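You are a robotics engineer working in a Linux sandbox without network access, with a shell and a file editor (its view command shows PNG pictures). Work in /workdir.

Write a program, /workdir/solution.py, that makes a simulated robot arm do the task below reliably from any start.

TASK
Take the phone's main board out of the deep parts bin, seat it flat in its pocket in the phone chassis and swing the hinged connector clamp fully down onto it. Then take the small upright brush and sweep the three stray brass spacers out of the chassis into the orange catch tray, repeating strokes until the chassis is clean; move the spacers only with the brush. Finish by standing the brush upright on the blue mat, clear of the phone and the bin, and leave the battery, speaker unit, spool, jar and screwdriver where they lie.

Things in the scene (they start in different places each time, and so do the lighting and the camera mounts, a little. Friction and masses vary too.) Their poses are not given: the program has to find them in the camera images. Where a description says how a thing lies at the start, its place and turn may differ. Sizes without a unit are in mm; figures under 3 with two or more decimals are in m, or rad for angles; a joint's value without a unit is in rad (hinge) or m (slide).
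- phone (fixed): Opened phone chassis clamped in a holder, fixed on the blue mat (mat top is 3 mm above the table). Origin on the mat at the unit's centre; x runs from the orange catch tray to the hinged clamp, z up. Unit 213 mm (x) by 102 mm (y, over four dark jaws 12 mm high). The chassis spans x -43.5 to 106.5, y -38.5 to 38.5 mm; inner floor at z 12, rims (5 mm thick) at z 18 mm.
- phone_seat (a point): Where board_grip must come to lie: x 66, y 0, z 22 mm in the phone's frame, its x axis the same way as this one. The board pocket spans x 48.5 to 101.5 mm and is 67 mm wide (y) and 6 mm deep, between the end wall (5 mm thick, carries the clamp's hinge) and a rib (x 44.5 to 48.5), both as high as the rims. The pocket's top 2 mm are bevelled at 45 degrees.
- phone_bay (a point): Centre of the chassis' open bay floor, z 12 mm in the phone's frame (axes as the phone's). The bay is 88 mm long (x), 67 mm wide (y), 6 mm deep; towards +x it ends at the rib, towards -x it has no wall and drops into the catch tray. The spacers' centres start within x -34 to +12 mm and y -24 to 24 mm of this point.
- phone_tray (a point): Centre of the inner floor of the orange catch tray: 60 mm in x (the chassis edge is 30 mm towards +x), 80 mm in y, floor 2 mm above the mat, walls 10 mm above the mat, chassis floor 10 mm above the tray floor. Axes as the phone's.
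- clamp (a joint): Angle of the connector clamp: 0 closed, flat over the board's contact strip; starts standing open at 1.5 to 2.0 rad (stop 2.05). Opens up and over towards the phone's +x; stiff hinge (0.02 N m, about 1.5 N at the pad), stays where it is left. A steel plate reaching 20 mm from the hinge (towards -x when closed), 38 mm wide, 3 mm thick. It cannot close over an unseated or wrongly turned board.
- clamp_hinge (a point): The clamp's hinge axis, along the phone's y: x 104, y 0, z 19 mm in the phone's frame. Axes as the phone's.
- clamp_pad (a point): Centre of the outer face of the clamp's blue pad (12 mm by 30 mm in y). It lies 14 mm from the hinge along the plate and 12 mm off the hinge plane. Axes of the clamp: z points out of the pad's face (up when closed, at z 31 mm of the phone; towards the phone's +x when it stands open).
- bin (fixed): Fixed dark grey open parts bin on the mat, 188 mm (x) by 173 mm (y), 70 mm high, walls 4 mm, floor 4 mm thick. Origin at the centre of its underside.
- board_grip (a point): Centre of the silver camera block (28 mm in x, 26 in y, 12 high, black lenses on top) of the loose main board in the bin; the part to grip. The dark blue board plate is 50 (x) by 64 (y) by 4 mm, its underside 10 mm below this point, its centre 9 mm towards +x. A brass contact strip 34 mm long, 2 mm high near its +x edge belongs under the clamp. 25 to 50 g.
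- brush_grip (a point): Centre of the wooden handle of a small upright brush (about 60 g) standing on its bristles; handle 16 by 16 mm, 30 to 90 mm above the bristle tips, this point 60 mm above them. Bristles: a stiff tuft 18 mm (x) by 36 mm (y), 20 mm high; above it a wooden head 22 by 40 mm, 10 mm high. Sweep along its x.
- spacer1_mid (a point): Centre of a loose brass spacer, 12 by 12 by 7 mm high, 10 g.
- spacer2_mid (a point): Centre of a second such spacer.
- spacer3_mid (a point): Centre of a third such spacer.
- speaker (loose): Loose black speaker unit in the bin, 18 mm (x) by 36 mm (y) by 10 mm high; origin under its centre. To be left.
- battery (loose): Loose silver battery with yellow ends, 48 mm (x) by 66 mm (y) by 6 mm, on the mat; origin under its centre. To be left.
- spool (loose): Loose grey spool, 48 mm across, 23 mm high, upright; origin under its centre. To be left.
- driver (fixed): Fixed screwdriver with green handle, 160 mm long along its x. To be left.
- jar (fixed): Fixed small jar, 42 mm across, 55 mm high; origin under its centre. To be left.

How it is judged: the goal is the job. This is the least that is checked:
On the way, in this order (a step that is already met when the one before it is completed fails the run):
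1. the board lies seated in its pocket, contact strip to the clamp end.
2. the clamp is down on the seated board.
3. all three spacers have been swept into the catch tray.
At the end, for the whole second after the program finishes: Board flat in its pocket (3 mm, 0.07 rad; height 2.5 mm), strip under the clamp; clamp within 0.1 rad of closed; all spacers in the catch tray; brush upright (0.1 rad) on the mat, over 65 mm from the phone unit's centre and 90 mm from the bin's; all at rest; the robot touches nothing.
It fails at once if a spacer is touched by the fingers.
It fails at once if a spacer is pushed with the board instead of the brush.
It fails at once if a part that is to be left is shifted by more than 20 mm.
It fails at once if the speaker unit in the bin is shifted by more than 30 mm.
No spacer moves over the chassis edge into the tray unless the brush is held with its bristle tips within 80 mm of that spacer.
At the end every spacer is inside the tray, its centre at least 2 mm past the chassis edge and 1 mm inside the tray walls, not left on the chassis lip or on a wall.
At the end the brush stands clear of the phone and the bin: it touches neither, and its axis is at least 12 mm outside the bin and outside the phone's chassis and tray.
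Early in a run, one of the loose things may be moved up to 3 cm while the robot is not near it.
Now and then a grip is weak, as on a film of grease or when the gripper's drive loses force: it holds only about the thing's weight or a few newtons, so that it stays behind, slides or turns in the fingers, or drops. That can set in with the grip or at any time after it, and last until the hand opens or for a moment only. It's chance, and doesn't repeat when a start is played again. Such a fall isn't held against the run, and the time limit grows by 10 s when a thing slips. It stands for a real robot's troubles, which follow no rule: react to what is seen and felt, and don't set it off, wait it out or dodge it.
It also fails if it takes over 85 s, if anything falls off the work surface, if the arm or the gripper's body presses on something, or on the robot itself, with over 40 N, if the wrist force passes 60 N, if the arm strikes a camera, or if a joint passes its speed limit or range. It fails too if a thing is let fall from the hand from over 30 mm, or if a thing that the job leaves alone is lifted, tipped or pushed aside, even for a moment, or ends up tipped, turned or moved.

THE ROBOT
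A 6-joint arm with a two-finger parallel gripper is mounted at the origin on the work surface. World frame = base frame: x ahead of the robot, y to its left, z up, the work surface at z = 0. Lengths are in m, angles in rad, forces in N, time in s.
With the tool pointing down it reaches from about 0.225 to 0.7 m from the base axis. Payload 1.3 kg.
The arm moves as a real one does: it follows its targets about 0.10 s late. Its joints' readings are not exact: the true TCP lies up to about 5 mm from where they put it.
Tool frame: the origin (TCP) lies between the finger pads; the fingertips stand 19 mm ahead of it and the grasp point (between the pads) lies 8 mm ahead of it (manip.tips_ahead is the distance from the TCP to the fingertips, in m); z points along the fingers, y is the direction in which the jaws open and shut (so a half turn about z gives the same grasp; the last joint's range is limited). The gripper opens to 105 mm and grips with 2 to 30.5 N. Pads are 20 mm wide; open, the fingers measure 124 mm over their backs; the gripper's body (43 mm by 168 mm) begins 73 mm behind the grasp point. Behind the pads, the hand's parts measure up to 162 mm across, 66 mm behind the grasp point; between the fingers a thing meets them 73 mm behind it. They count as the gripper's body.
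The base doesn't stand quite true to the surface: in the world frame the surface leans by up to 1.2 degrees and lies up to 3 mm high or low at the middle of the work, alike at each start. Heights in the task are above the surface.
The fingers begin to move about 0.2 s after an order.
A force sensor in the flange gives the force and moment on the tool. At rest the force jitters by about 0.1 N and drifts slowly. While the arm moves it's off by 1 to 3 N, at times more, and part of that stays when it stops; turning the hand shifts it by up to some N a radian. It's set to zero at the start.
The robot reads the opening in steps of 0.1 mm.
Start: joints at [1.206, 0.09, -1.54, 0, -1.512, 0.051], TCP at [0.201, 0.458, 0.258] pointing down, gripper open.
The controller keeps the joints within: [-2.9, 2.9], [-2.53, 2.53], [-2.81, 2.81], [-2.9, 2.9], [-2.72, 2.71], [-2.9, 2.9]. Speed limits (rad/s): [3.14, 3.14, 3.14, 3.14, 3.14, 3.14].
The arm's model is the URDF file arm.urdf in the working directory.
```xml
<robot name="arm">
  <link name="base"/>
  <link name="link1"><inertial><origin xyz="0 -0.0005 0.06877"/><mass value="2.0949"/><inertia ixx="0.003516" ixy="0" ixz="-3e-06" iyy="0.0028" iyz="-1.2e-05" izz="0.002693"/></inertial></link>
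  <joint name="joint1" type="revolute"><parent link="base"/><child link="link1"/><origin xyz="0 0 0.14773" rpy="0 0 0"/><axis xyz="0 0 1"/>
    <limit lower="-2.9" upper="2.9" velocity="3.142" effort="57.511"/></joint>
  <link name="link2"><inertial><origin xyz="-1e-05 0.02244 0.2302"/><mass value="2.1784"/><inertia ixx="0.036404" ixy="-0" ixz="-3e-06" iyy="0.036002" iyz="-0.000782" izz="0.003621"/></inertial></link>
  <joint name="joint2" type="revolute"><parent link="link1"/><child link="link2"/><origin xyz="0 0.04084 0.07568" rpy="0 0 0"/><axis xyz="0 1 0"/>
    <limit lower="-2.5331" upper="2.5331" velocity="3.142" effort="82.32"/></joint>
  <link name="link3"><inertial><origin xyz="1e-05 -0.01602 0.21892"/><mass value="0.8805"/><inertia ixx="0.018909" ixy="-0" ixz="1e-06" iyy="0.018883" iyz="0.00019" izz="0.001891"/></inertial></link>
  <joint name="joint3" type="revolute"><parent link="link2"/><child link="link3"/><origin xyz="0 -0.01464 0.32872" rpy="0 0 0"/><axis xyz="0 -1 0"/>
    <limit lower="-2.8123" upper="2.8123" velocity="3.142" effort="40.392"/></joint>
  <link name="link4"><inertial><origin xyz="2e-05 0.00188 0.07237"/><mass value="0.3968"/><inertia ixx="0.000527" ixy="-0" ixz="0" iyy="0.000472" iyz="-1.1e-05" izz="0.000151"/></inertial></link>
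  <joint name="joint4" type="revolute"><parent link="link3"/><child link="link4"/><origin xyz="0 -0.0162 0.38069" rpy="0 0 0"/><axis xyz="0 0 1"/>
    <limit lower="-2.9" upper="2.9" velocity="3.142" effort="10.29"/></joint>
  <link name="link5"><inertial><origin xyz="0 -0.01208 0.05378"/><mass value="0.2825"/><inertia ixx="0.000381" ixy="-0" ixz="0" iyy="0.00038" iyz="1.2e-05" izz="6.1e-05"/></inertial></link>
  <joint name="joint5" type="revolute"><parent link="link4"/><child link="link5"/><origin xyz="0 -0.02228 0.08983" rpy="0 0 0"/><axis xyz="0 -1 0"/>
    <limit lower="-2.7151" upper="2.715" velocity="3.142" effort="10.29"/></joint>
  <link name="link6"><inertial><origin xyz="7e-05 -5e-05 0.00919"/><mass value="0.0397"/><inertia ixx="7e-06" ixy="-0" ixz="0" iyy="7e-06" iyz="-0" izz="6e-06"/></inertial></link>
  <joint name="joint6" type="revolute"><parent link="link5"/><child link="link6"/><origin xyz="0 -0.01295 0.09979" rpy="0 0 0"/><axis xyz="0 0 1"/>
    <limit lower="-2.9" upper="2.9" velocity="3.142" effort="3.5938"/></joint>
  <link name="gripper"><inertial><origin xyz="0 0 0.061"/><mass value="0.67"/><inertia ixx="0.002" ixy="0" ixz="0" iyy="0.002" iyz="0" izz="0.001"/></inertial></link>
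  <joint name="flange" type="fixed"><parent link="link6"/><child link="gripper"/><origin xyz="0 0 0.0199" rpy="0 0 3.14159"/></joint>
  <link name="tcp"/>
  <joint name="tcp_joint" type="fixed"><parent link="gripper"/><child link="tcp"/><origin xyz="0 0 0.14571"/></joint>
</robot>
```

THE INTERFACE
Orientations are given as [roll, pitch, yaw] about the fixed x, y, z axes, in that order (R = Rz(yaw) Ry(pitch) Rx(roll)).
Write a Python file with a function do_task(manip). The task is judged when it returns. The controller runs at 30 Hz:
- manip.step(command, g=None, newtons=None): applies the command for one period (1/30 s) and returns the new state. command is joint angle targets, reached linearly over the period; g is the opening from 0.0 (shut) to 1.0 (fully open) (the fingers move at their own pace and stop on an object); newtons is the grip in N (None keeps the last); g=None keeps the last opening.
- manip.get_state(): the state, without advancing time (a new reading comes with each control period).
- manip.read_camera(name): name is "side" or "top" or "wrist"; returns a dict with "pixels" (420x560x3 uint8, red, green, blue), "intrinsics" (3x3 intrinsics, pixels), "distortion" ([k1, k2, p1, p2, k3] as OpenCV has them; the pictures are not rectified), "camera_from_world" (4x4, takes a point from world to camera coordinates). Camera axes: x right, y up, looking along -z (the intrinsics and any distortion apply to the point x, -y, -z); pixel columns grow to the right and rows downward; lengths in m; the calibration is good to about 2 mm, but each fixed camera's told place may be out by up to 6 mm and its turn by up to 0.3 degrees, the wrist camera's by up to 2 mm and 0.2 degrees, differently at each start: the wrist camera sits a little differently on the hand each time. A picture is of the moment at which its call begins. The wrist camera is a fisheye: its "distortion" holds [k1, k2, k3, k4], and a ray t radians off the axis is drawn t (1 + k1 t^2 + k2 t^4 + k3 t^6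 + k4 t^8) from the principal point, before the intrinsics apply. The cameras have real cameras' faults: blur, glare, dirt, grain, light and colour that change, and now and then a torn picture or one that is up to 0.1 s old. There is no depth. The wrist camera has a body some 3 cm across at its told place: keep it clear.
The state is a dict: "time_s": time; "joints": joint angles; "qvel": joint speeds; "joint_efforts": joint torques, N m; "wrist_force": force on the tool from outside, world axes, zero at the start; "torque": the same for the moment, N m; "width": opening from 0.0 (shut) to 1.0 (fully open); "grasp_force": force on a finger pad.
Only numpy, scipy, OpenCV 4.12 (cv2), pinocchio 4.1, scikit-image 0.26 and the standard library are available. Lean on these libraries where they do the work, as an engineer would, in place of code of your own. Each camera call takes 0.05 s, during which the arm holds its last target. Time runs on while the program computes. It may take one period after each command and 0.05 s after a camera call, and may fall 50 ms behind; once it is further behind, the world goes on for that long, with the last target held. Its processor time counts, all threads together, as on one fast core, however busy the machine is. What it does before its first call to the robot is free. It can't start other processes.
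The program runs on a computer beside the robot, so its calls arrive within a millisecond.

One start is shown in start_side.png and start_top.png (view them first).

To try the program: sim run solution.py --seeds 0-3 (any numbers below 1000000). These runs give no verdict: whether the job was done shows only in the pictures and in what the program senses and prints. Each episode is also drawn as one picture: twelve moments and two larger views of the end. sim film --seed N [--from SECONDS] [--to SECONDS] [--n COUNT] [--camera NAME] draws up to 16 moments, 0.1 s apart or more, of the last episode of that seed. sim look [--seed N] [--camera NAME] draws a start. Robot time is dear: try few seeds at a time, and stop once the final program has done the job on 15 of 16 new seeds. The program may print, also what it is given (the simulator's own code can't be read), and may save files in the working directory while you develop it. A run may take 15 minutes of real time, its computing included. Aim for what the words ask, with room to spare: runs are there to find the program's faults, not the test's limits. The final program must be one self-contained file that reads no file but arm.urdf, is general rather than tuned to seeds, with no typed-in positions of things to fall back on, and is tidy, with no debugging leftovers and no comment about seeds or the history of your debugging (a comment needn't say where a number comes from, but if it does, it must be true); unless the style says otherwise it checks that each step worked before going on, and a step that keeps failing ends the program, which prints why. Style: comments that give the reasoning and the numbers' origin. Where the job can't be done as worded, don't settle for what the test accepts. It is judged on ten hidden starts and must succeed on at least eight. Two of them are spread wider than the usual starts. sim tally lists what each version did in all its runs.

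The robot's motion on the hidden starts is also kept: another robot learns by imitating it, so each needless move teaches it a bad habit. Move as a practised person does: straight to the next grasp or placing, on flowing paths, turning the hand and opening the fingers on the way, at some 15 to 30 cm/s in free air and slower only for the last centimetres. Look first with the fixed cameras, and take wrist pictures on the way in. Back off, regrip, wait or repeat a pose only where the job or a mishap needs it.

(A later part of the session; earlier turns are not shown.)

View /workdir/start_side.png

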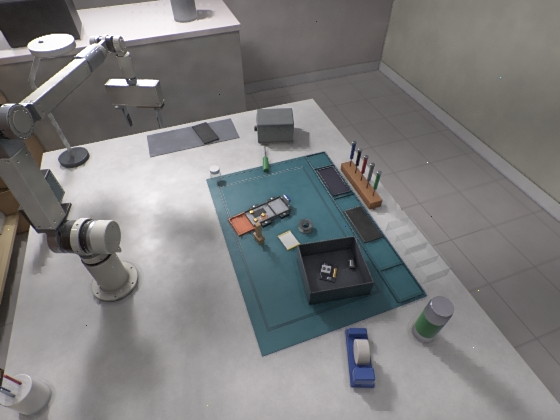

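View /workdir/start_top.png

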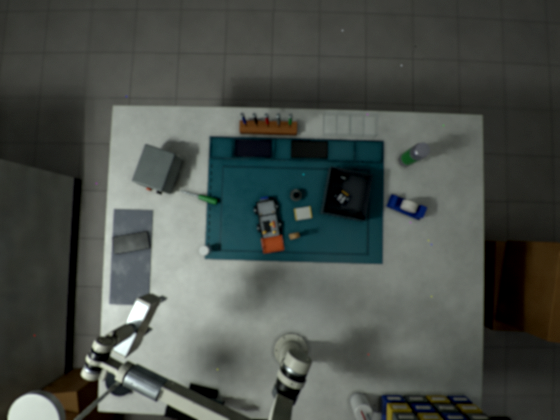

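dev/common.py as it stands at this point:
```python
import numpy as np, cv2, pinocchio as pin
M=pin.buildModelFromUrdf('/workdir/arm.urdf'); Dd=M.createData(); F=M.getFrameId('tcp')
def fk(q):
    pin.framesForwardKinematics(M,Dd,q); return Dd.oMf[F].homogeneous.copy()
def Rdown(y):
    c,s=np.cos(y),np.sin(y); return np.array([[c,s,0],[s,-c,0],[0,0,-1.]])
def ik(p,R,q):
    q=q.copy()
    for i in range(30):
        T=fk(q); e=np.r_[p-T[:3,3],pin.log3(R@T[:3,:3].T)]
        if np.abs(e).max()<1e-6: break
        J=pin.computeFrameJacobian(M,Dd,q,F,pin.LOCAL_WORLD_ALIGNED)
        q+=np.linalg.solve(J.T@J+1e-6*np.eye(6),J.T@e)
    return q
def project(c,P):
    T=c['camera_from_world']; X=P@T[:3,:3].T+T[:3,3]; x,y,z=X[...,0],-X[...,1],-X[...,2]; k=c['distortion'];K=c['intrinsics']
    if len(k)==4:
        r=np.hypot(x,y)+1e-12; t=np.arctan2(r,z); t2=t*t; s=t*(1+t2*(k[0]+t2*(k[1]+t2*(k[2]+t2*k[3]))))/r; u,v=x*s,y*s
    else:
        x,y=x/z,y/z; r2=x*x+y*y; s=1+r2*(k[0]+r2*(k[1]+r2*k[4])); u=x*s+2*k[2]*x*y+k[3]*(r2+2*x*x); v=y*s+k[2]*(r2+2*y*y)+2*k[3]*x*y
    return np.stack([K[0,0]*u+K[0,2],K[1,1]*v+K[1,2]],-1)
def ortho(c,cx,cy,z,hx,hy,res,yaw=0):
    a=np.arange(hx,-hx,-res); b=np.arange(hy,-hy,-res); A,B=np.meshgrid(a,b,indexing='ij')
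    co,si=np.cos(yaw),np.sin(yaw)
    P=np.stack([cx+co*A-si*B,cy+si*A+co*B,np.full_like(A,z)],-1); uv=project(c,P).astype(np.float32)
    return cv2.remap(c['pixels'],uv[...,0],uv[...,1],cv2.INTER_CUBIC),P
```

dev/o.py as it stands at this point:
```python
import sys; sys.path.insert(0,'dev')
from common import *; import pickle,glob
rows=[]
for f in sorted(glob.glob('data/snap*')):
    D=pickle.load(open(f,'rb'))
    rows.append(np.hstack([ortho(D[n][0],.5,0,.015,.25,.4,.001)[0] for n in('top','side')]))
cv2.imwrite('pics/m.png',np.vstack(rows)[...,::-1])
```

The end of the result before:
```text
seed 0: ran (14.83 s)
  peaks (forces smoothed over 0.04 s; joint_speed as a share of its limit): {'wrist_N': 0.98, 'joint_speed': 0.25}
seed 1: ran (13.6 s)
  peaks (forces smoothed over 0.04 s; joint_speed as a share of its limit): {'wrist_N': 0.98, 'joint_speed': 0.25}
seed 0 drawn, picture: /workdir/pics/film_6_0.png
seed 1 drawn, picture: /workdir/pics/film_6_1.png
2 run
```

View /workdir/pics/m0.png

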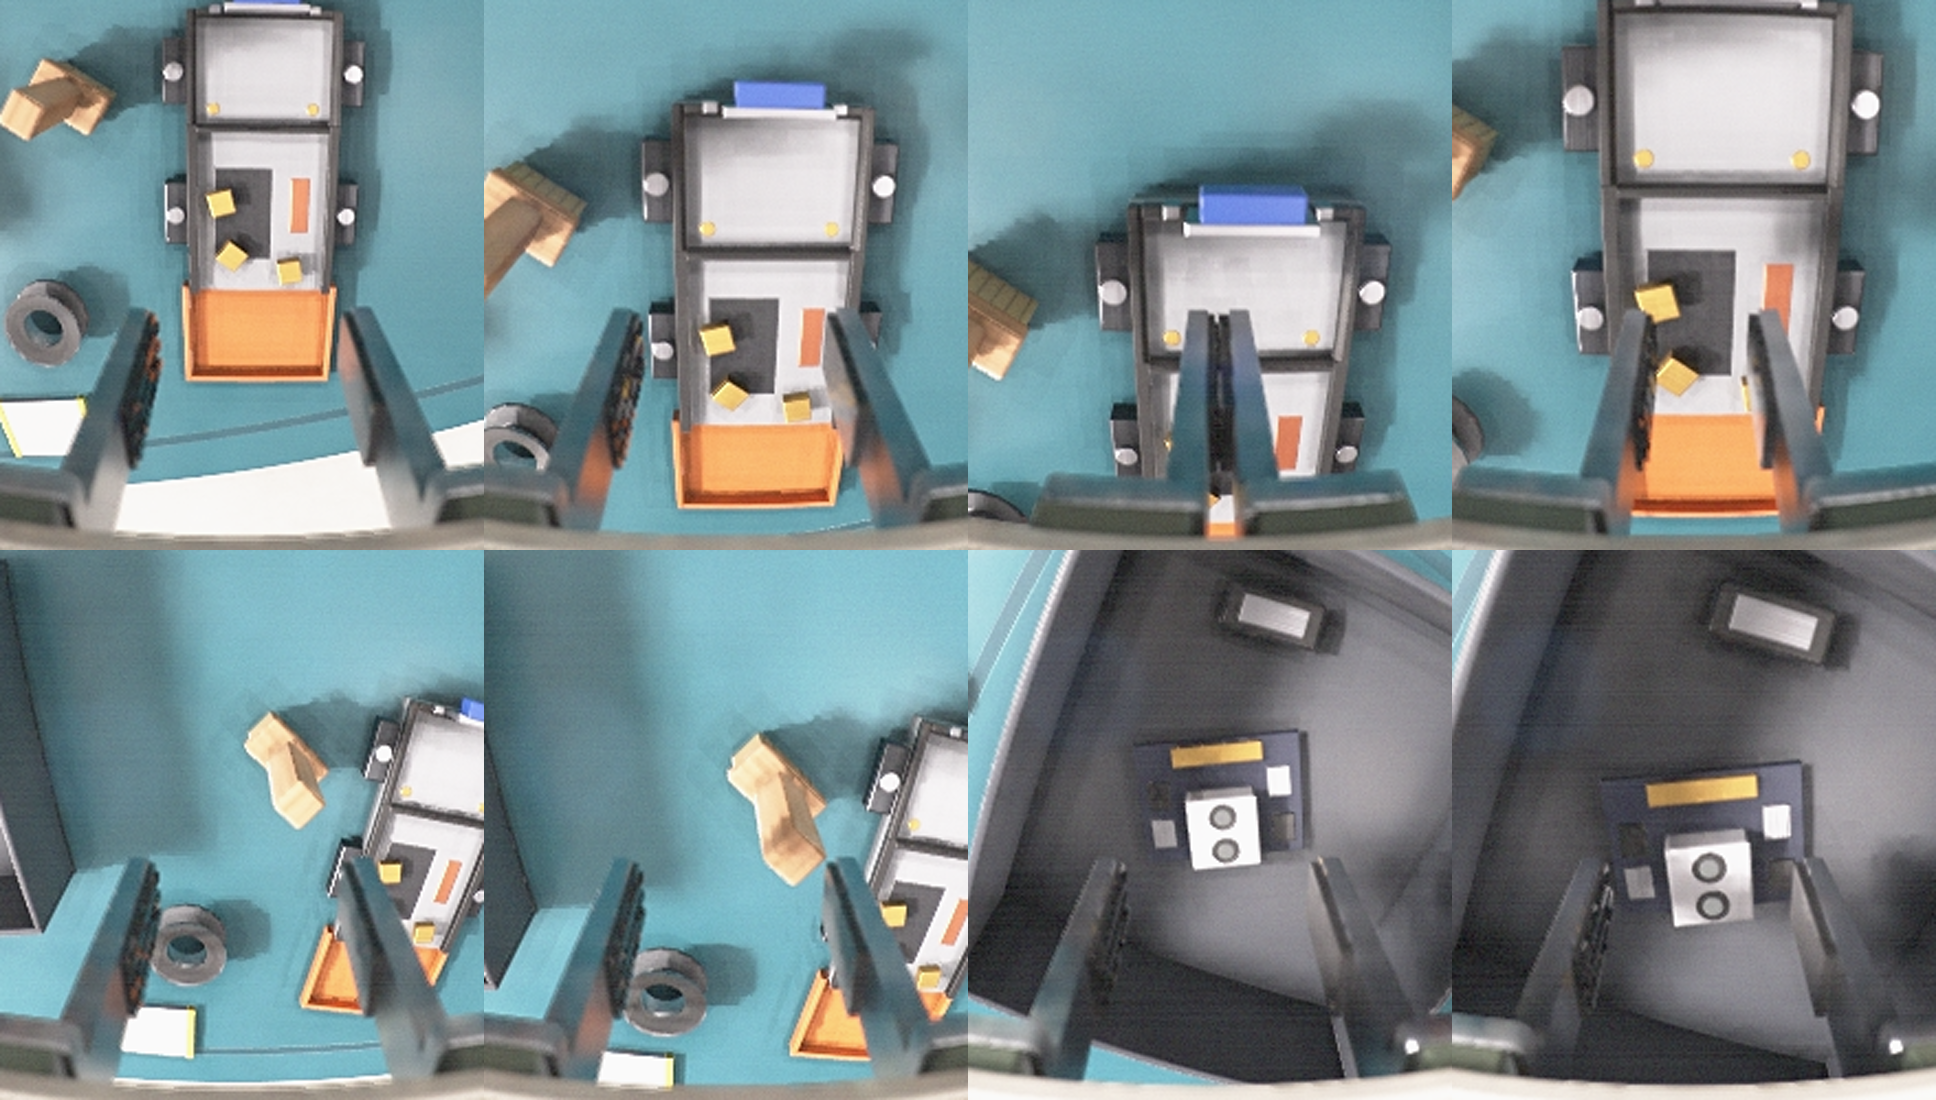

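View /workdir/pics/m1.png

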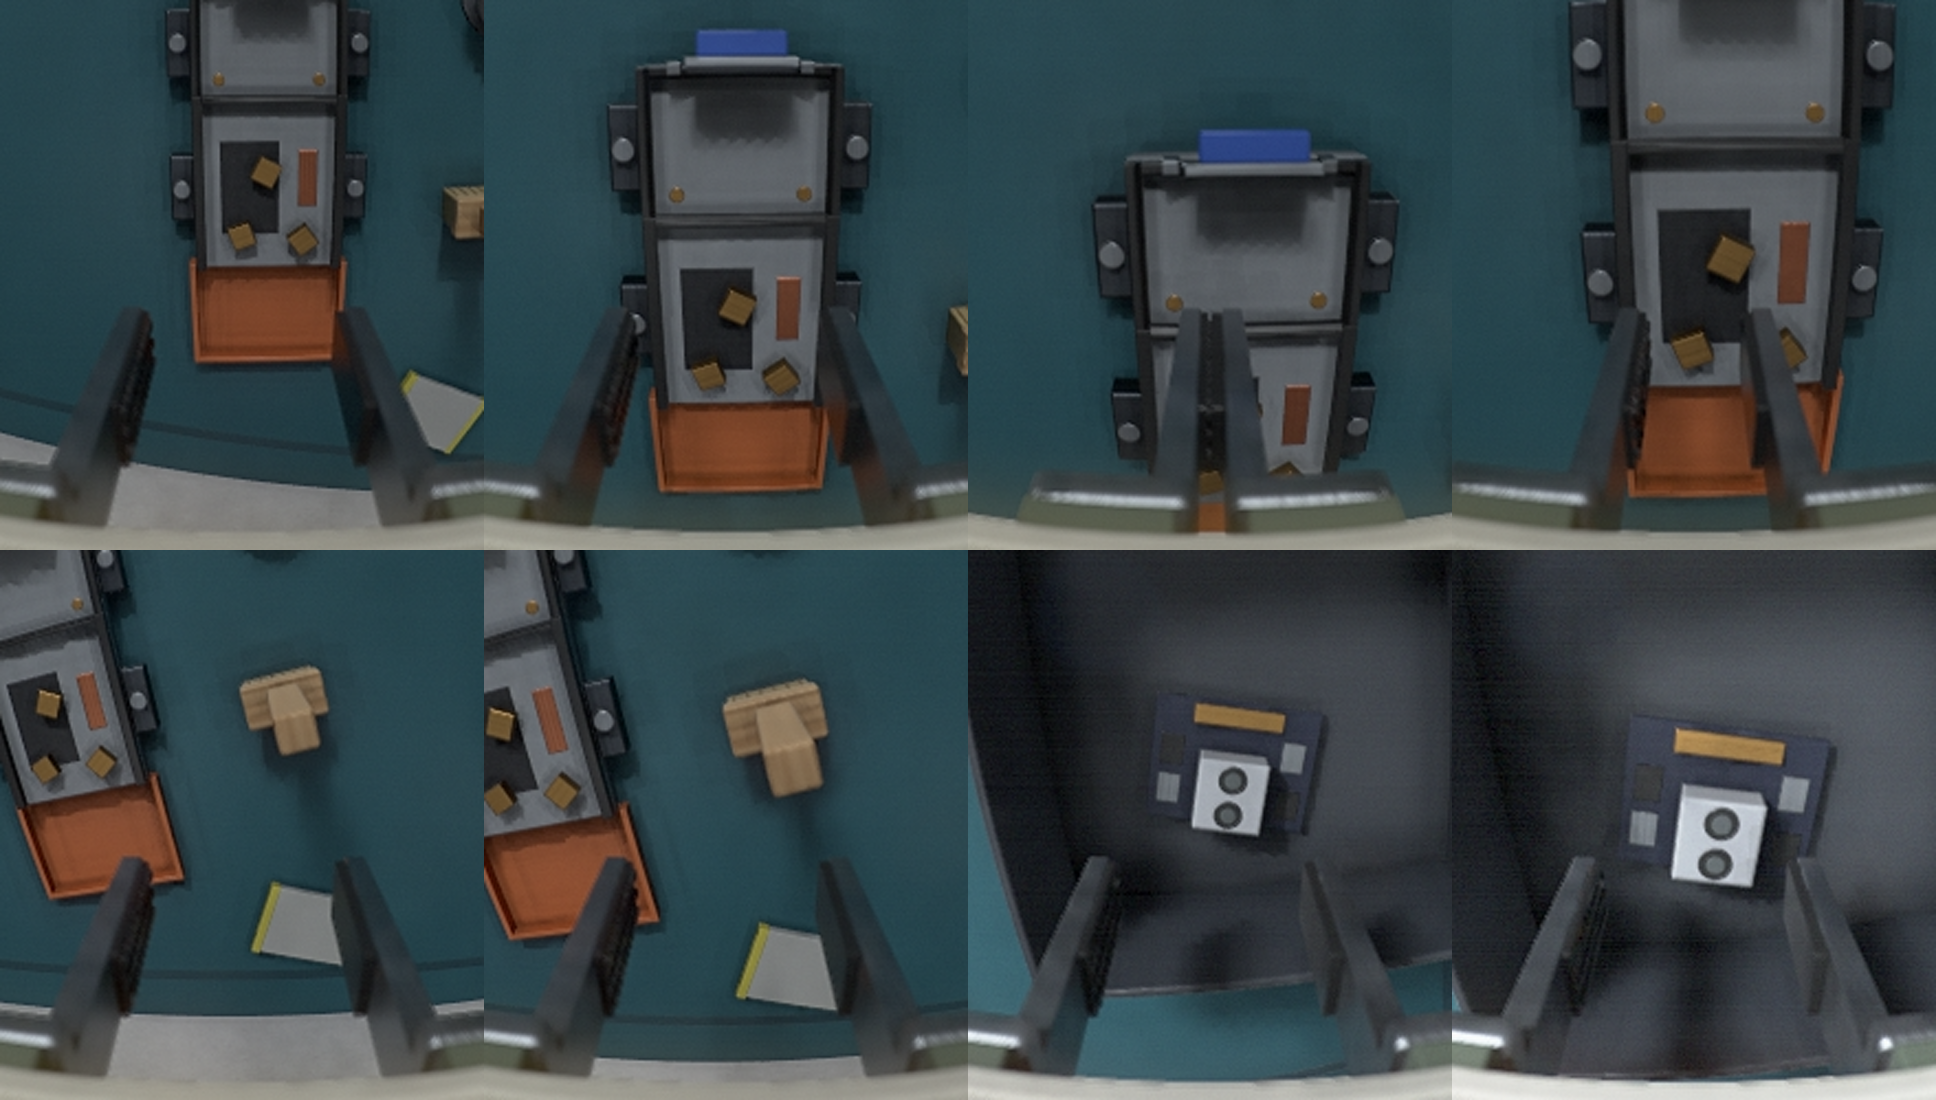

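```bash
cd /workdir; cat > dev/t.py <<'E'
import sys; sys.path.insert(0,'dev')
from common import *; import pickle
np.set_printoptions(precision=2,suppress=True,linewidth=200)
for s in (0,1):
    log,tr=pickle.load(open(f'data/survey_{s}.pkl','rb'))
    for n,st,c in log:
        i=np.argmin([abs(t[1]['time_s']-st['time_s']) for t in tr])
        print(n,round(st['time_s'],2),(st['joints']-tr[i][0])*1e3,(fk(st['joints'])-fk(tr[i][0]))[:3,3]*1e3,st['wrist_force'],round(st['width'],3),(np.linalg.inv(fk(st['joints']))@np.linalg.inv(c['camera_from_world']))[:3,3]*1e3)
for q,st in tr[50:150]: print(round(st['time_s'],3),fk(q)[:3,3]*1e3,fk(st['joints'])[:3,3]*1e3,st['wrist_force'],round(st['width'],3),round(st['grasp_force'],2))
E
python3 dev/t.py
```

View /workdir/pics/film_6_0.png

```text
ph 4.85 [ 0.1   0.05 -0.12  0.11  0.01  0.02] [-0.02  0.09 -0.09] [  8.19 -10.24  -0.38] 0.5 [  83.57   -1.02 -125.86]
ph 5.67 [-1.42  1.52  0.32 -0.12 -0.5   0.  ] [-0.34 -0.86 -0.78] [  8.79 -10.31   0.11] 0.5 [  83.57   -1.03 -125.86]
ph 6.48 [ 0.87  0.53  0.13 -0.12 -0.02  0.33] [ 0.08  0.52 -0.27] [ 8.43 -9.99  0.18] 0.004 [  83.58   -1.03 -125.86]
ph 7.3 [-1.97  3.14  3.52 -0.12  0.06 -0.75] [ 0.88 -1.31 -0.27] [  9.21 -10.41  -0.54] 0.25 [  83.57   -1.03 -125.85]
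br 9.25 [ 1.07 -1.42  0.01 -0.12 -0.02  0.49] [0.08 0.65 0.91] [ 8.16 -8.12  0.26] 0.5 [  83.57   -1.02 -125.85]
br 10.07 [ 0.22  0.92 -0.28 -0.11 -0.04  0.01] [-0.19  0.11 -0.71] [ 8.02 -8.38  0.1 ] 0.5 [  83.57   -1.02 -125.85]
bo 11.85 [ 0.04 -0.09 -0.44 -0.11 -0.03 -0.07] [-0.14 -0.05 -0.14] [ 5.68 -3.33 -0.17] 0.5 [  83.57   -1.02 -125.86]
bo 12.67 [ 0.04  1.07  0.65  0.14 -0.14 -0.08] [ 0.06  0.09 -0.41] [ 5.43 -2.85 -0.12] 0.5 [  83.57   -1.02 -125.85]
bo 13.48 [ 0.04  0.78 -0.72  0.13  0.09 -0.08] [-0.4  -0.08 -0.84] [ 4.42 -2.54  0.04] 0.5 [  83.58   -1.02 -125.9 ]
ph 3.65 [ 0.12  0.06 -0.12  0.11  0.14  0.02] [-0.03  0.1  -0.1 ] [-6.43 -0.27 -0.21] 0.5 [  83.57   -1.02 -125.85]
ph 4.47 [-0.05  1.51  0.34  0.11 -0.49  0.56] [-0.16 -0.04 -0.79] [-6.97 -0.87 -0.52] 0.5 [  83.57   -1.02 -125.85]
ph 5.28 [-0.76  0.54  0.15 -0.1  -0.03 -0.34] [ 0.08 -0.51 -0.28] [-6.56 -0.28  0.12] 0.004 [  83.57   -1.02 -125.85]
ph 6.1 [ 0.03  3.19  3.56 -0.1   0.05 -0.06] [ 1.08  0.28 -0.31] [-6.8  -0.49  0.17] 0.25 [  83.57   -1.03 -125.86]
br 7.98 [-0.13 -0.11  0.54 -0.11  0.01  0.85] [ 0.2  -0.09  0.32] [-7.5  -0.62  0.26] 0.5 [  83.57   -1.03 -125.86]
br 8.8 [-0.13 -0.2  -0.92 -0.1  -0.03  0.03] [-0.35 -0.13 -0.3 ] [-8.13 -0.05 -0.04] 0.5 [  83.57   -1.02 -125.85]
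bo 10.62 [-0.06  0.21 -0.31 -0.11 -0.01 -0.03] [-0.14 -0.02 -0.27] [-8.69  1.61  0.16] 0.5 [  83.57   -1.03 -125.87]
bo 11.43 [-0.05  0.93  0.71 -0.11 -0.14 -0.03] [ 0.11 -0.1  -0.26] [-9.39  0.69  0.03] 0.5 [  83.57   -1.03 -125.86]
bo 12.25 [-0.06  0.82 -0.7   0.08  0.08 -0.03] [-0.41  0.11 -0.81] [-9.    0.98  0.23] 0.5 [  83.57   -1.03 -125.86]
1.75 [391.15 286.04 216.95] [374.86 298.49 222.07] [-3.82 -0.44 -1.05] 0.5 0.0
1.783 [396.67 281.06 215.81] [380.05 293.25 220.34] [-4.48 -0.15  0.71] 0.5 0.0
1.817 [402.19 276.1  214.67] [385.38 288.14 218.87] [-3.16  0.22  0.96] 0.5 0.0
1.85 [407.69 271.14 213.54] [390.8  283.12 217.6 ] [-2.5  -0.17  3.01] 0.5 0.0
1.883 [413.18 266.2  212.4 ] [396.28 278.15 216.45] [-4.2   0.22  2.  ] 0.5 0.0
1.917 [418.64 261.28 211.27] [401.77 273.21 215.35] [-3.4  -0.85  1.28] 0.5 0.0
1.95 [424.08 256.38 210.15] [407.24 268.29 214.26] [-2.01  0.07 -0.95] 0.5 0.0
1.983 [429.49 251.52 209.03] [412.71 263.38 213.18] [-4.39 -1.18  0.63] 0.5 0.0
2.017 [434.86 246.68 207.92] [418.16 258.49 212.09] [-4.48 -0.9  -0.97] 0.5 0.0
2.05 [440.19 241.88 206.82] [423.56 253.63 211.  ] [-3.91 -0.83  0.17] 0.5 0.0
2.083 [445.48 237.12 205.73] [428.93 248.79 209.9 ] [-2.76  0.68 -0.18] 0.5 0.0
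2.117 [450.72 232.4  204.65] [434.28 243.98 208.83] [-4.9  -0.58 -0.74] 0.5 0.0
2.15 [455.9  227.73 203.57] [439.58 239.21 207.76] [-3.81  1.12 -0.73] 0.5 0.0
2.183 [461.03 223.11 202.51] [444.83 234.48 206.69] [-3.27  0.06 -0.53] 0.5 0.0
2.217 [466.1  218.55 201.47] [450.03 229.79 205.62] [-3.12 -0.89 -1.15] 0.5 0.0
2.25 [471.1  214.05 200.43] [455.19 225.15 204.59] [-2.41  0.04 -0.92] 0.5 0.0
2.283 [476.03 209.61 199.42] [460.28 220.56 203.55] [-3.4  -0.35  1.26] 0.5 0.0
2.317 [480.88 205.24 198.41] [465.32 216.02 202.53] [-3.47 -0.47  0.76] 0.5 0.0
2.35 [485.66 200.94 197.43] [470.29 211.55 201.53] [-4.43 -0.4   0.58] 0.5 0.0
2.383 [490.35 196.72 196.46] [475.19 207.14 200.54] [-4.6  -0.09  0.54] 0.5 0.0
2.417 [494.95 192.58 195.51] [480.01 202.81 199.56] [-4.95 -2.5   1.27] 0.5 0.0
2.45 [499.46 188.52 194.58] [484.75 198.53 198.59] [-5.13 -2.36  0.19] 0.5 0.0
2.483 [503.87 184.55 193.66] [489.41 194.34 197.66] [-4.3  -0.77 -0.57] 0.5 0.0
2.517 [508.18 180.67 192.77] [493.98 190.23 196.73] [-5.45 -0.62  1.94] 0.5 0.0
2.55 [512.38 176.88 191.91] [498.45 186.21 195.82] [-5.24 -0.37 -0.86] 0.5 0.0
2.583 [516.47 173.2  191.06] [502.84 182.27 194.93] [-4.9   0.28 -0.29] 0.5 0.0
2.617 [520.45 169.62 190.24] [507.2  178.47 194.05] [-4.28 -0.54  1.87] 0.5 0.0
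2.65 [524.31 166.14 189.44] [511.57 174.83 193.16] [-5.05 -0.63  1.16] 0.5 0.0
2.683 [528.04 162.78 188.67] [515.87 171.31 192.24] [-5.64 -2.08  0.94] 0.5 0.0
2.717 [531.65 159.53 187.92] [520.07 167.9  191.3 ] [-5.31 -2.03  0.37] 0.5 0.0
2.75 [535.12 156.41 187.21] [524.13 164.59 190.36] [-5.5  -1.36  1.52] 0.5 0.0
2.783 [538.46 153.4  186.52] [528.02 161.36 189.4 ] [-5.84 -0.12  1.82] 0.5 0.0
2.817 [541.65 150.53 185.86] [531.75 158.25 188.48] [-6.65 -1.5   1.15] 0.5 0.0
2.85 [544.7  147.78 185.23] [535.34 155.25 187.6 ] [-5.29 -1.24  0.2 ] 0.5 0.0
2.883 [547.6  145.17 184.63] [538.77 152.35 186.75] [-6.99 -0.39  0.27] 0.5 0.0
2.917 [550.34 142.7  184.06] [542.04 149.58 185.97] [-6.85 -1.69 -0.53] 0.5 0.0
2.95 [552.92 140.38 183.53] [545.17 146.94 185.24] [-7.71 -1.48  0.43] 0.5 0.0
2.983 [555.34 138.2  183.03] [548.14 144.44 184.56] [-7.06 -0.93 -0.5 ] 0.5 0.0
3.017 [557.6  136.17 182.56] [550.96 142.06 183.95] [-5.83 -0.96 -0.13] 0.5 0.0
3.05 [559.67 134.3  182.13] [553.6  139.82 183.36] [-6.31 -2.05 -0.83] 0.5 0.0
3.083 [561.58 132.58 181.74] [556.07 137.73 182.85] [-6.85 -1.07 -0.98] 0.5 0.0
3.117 [563.3  131.04 181.38] [558.38 135.79 182.37] [-5.23 -1.14  0.19] 0.5 0.0
3.15 [564.83 129.65 181.07] [560.43 133.98 181.94] [-5.94 -0.49  0.42] 0.5 0.0
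3.183 [566.18 128.44 180.79] [562.24 132.3  181.54] [-6.62 -0.87 -0.2 ] 0.5 0.0
3.217 [567.33 127.41 180.55] [563.86 130.8  181.18] [-5.77 -0.34 -0.45] 0.5 0.0
3.25 [568.28 126.55 180.36] [565.31 129.47 180.86] [-5.56 -0.05 -1.2 ] 0.5 0.0
3.283 [569.02 125.88 180.2 ] [566.57 128.31 180.59] [-6.13 -0.31 -0.38] 0.5 0.0
3.317 [569.56 125.39 180.09] [567.64 127.32 180.36] [-7.03 -0.57 -0.2 ] 0.5 0.0
3.35 [569.89 125.1  180.02] [568.5  126.52 180.17] [-7.42 -1.35 -0.37] 0.5 0.0
3.383 [570. 125. 180.] [569.17 125.89 180.04] [-6.81 -1.21 -0.14] 0.5 0.0
3.417 [570. 125. 180.] [569.62 125.47 179.94] [-6.04 -0.29  0.51] 0.5 0.0
3.45 [570. 125. 180.] [569.88 125.22 179.87] [-6.76 -0.26  0.37] 0.5 0.0
3.483 [570. 125. 180.] [569.98 125.11 179.86] [-6.32 -0.33  0.18] 0.5 0.0
3.517 [570. 125. 180.] [570.   125.1  179.89] [-6.59 -0.32 -0.  ] 0.5 0.0
3.55 [570. 125. 180.] [570.   125.1  179.91] [-6.13 -0.07  0.04] 0.5 0.0
3.583 [570. 125. 180.] [569.98 125.1  179.89] [-6.54 -0.26 -0.33] 0.5 0.0
3.617 [570. 125. 180.] [569.98 125.1  179.9 ] [-6.18 -0.12 -0.16] 0.5 0.0
3.65 [570. 125. 180.] [569.97 125.1  179.9 ] [-6.43 -0.27 -0.21] 0.5 0.0
3.733 [570.51 125.   179.11] [569.96 125.09 179.9 ] [-6.5  -0.3  -0.12] 0.5 0.0
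3.767 [571.94 125.   176.6 ] [569.98 125.1  179.89] [-6.66 -0.01 -0.33] 0.5 0.0
3.8 [574.16 125.   172.72] [570.18 125.13 179.56] [-6.52 -0.1   0.32] 0.5 0.0
3.833 [577.02 125.   167.72] [571.21 125.22 178.44] [-7.4  -0.49  0.12] 0.5 0.0
3.867 [580.37 125.   161.85] [573.13 125.34 176.12] [-7.68 -0.57  0.11] 0.5 0.0
3.9 [584.08 125.   155.36] [575.65 125.42 172.47] [-8.14 -0.62  0.44] 0.5 0.0
3.933 [588.   125.   148.49] [578.58 125.44 167.53] [-8.48 -0.46 -1.77] 0.5 0.0
3.967 [592.   125.   141.51] [581.83 125.41 161.62] [-7.63 -0.29 -2.39] 0.5 0.0
4.0 [595.92 125.   134.64] [585.36 125.36 155.02] [-7.21 -0.06 -0.94] 0.5 0.0
4.033 [599.63 125.   128.15] [589.03 125.28 148.02] [-6.81  1.27 -0.79] 0.5 0.0
4.067 [602.98 125.   122.28] [592.72 125.2  140.89] [-6.09  1.    0.33] 0.5 0.0
4.1 [605.84 125.   117.28] [596.3  125.12 133.9 ] [-7.1  -0.45 -0.4 ] 0.5 0.0
4.133 [608.06 125.   113.4 ] [599.63 125.04 127.31] [-6.   -0.3   0.01] 0.5 0.0
4.167 [609.49 125.   110.89] [602.57 124.93 121.33] [-6.68 -0.54 -0.39] 0.5 0.0
4.2 [610. 125. 110.] [604.98 124.83 116.26] [-6.61 -1.6  -0.49] 0.5 0.0
4.233 [610. 125. 110.] [606.74 124.74 112.34] [-5.58 -1.39 -1.39] 0.5 0.0
4.267 [610. 125. 110.] [607.84 124.68 109.82] [-5.73 -0.94 -0.46] 0.5 0.0
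4.3 [610. 125. 110.] [608.48 124.66 108.65] [-6.39 -0.39 -0.42] 0.5 0.0
4.333 [610. 125. 110.] [608.92 124.73 108.47] [-6.99 -0.67 -0.  ] 0.5 0.0
4.367 [610. 125. 110.] [609.33 124.83 108.84] [-6.7  -0.74  0.69] 0.5 0.0
4.4 [610. 125. 110.] [609.62 124.9  109.05] [-7.05 -0.65  0.11] 0.5 0.0
4.433 [610. 125. 110.] [609.78 124.94 109.19] [-6.91 -1.   -0.16] 0.5 0.0
4.467 [610. 125. 110.] [609.83 124.96 109.21] [-6.97 -0.87 -0.52] 0.5 0.0
4.55 [610.32 125.16 109.49] [609.87 124.96 109.21] [-6.91 -0.95 -0.44] 0.5 0.0
4.583 [611.21 125.6  108.06] [609.92 124.97 109.2 ] [-6.95 -1.03 -0.18] 0.5 0.0
4.617 [612.6  126.28 105.84] [610.2  125.01 109.33] [-7.29 -1.3  -0.15] 0.5 0.0
4.65 [614.39 127.17 102.98] [611.08 125.22 109.41] [-6.57 -1.73  0.77] 0.5 0.0
4.683 [616.48 128.2   99.63] [612.47 125.54 108.74] [-6.77 -1.3   0.11] 0.5 0.0
4.717 [618.8  129.35  95.92] [614.23 125.99 107.1 ] [-6.47 -1.11  0.7 ] 0.5 0.0
4.75 [621.25 130.56  92.  ] [616.25 126.49 104.49] [-6.12 -0.75  1.57] 0.475 0.0
4.783 [623.75 131.79  88.  ] [618.39 127.21 101.06] [-6.58 -1.67 -0.06] 0.427 0.0
4.817 [626.2  133.    84.08] [620.6  128.15  97.06] [-6.75 -0.96 -0.08] 0.366 0.0
4.85 [628.52 134.15  80.37] [622.85 129.2   92.83] [-5.8  -1.06  0.69] 0.299 0.0
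4.883 [630.61 135.18  77.02] [625.12 130.31  88.56] [-6.48 -1.37  0.26] 0.23 0.0
4.917 [632.4  136.07  74.16] [627.35 131.41  84.46] [-7.13 -0.58 -0.78] 0.159 0.0
4.95 [633.79 136.75  71.94] [629.43 132.46  80.6 ] [-7.21 -1.94 -0.69] 0.088 0.0
4.983 [634.68 137.19  70.51] [631.28 133.42  77.15] [-7.49 -2.17  1.16] 0.044 0.0
5.017 [635.   137.35  70.  ] [632.79 134.28  74.2 ] [-6.27 -1.22  1.06] 0.022 0.0
5.05 [635.   137.35  70.  ] [633.84 135.02  71.89] [-7.4  -0.67 -0.37] 0.011 0.0
5.083 [635.   137.35  70.  ] [634.44 135.54  70.37] [-6.99 -0.01 -0.32] 0.005 0.0
5.117 [635.   137.35  70.  ] [634.72 135.91  69.61] [-6.25 -0.49  0.35] 0.004 0.0
5.15 [635.   137.35  70.  ] [634.87 136.19  69.43] [-6.24 -0.51  0.78] 0.004 0.0
```

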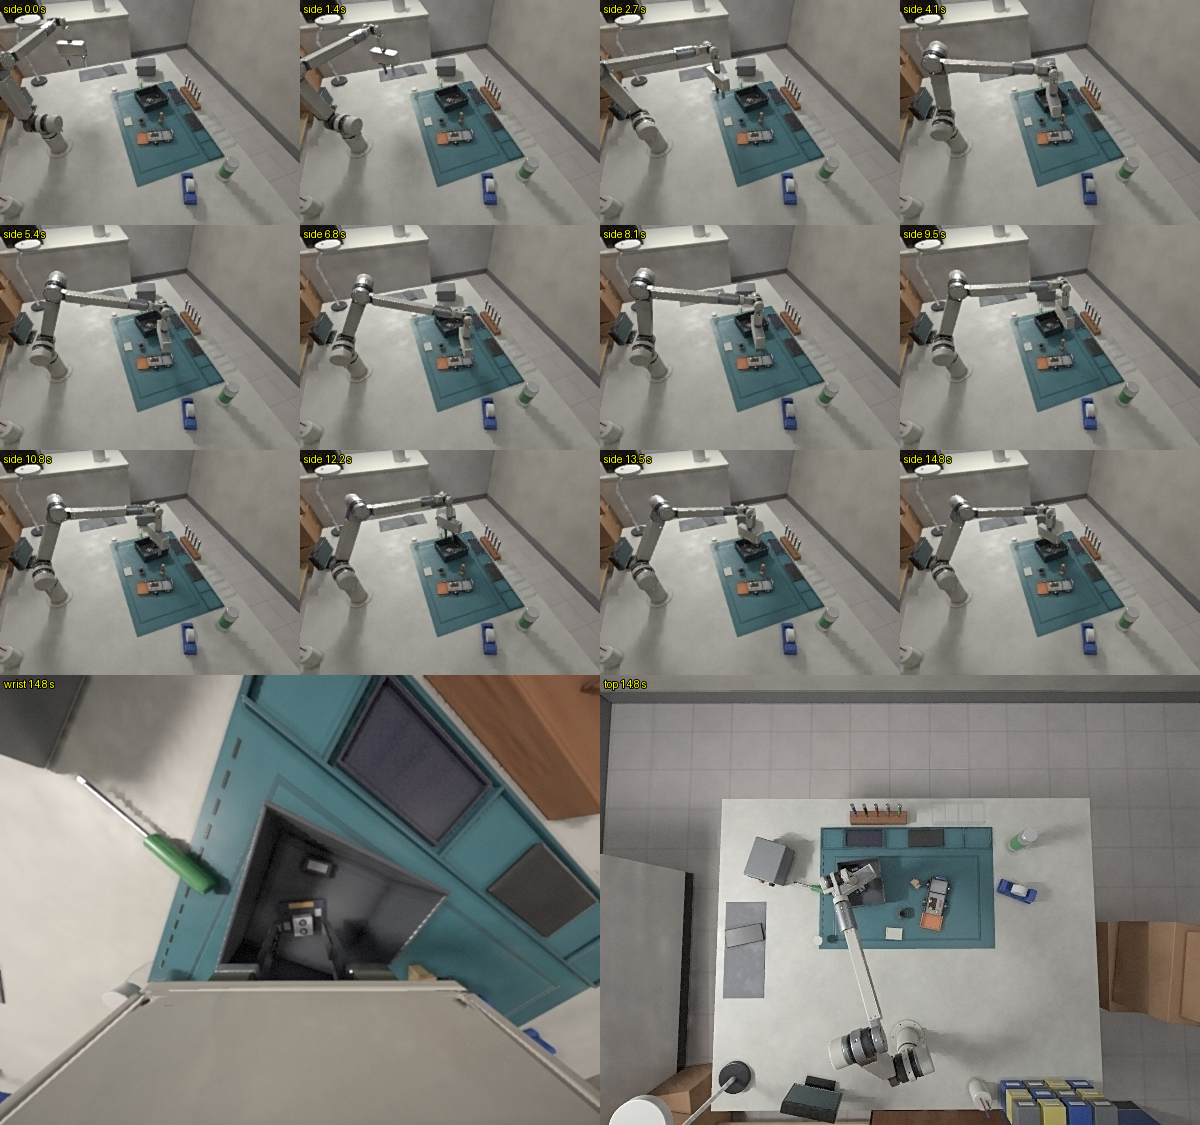

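```bash
cd /workdir; cat > dev/o2.py <<'E'
import sys; sys.path.insert(0,'dev')
from common import *; import pickle
def grid(im,hx,hy,res):
    im=im.copy()
    for a in np.arange(-200,201,10):
        r=int(round((hx-a*1e-3)/res)); c=int(round((hy-a*1e-3)/res))
        if 0<=r<im.shape[0]: cv2.line(im,(0,r),(8,r),(255,255,0)); cv2.putText(im,str(a),(10,r+4),0,.35,(255,255,0))
        if 0<=c<im.shape[1]: cv2.line(im,(c,0),(c,8),(255,255,0)); cv2.putText(im,str(a),(c-8,20),0,.35,(255,255,0))
    return im
if __name__=='__main__':
    ims=[]
    for s,p in ((0,(.56,-.115,-.2)),(1,(.57,.125,.19))):
        log,tr=pickle.load(open(f'data/survey_{s}.pkl','rb'))
        for i in (1,3):
            ims.append(grid(ortho(log[i][2],p[0],p[1],.015,.13,.06,.00025,p[2])[0],.13,.06,.00025))
    cv2.imwrite('pics/m.png',np.hstack(ims)[...,::-1])
E
python3 dev/o2.py
```

View /workdir/pics/m.png

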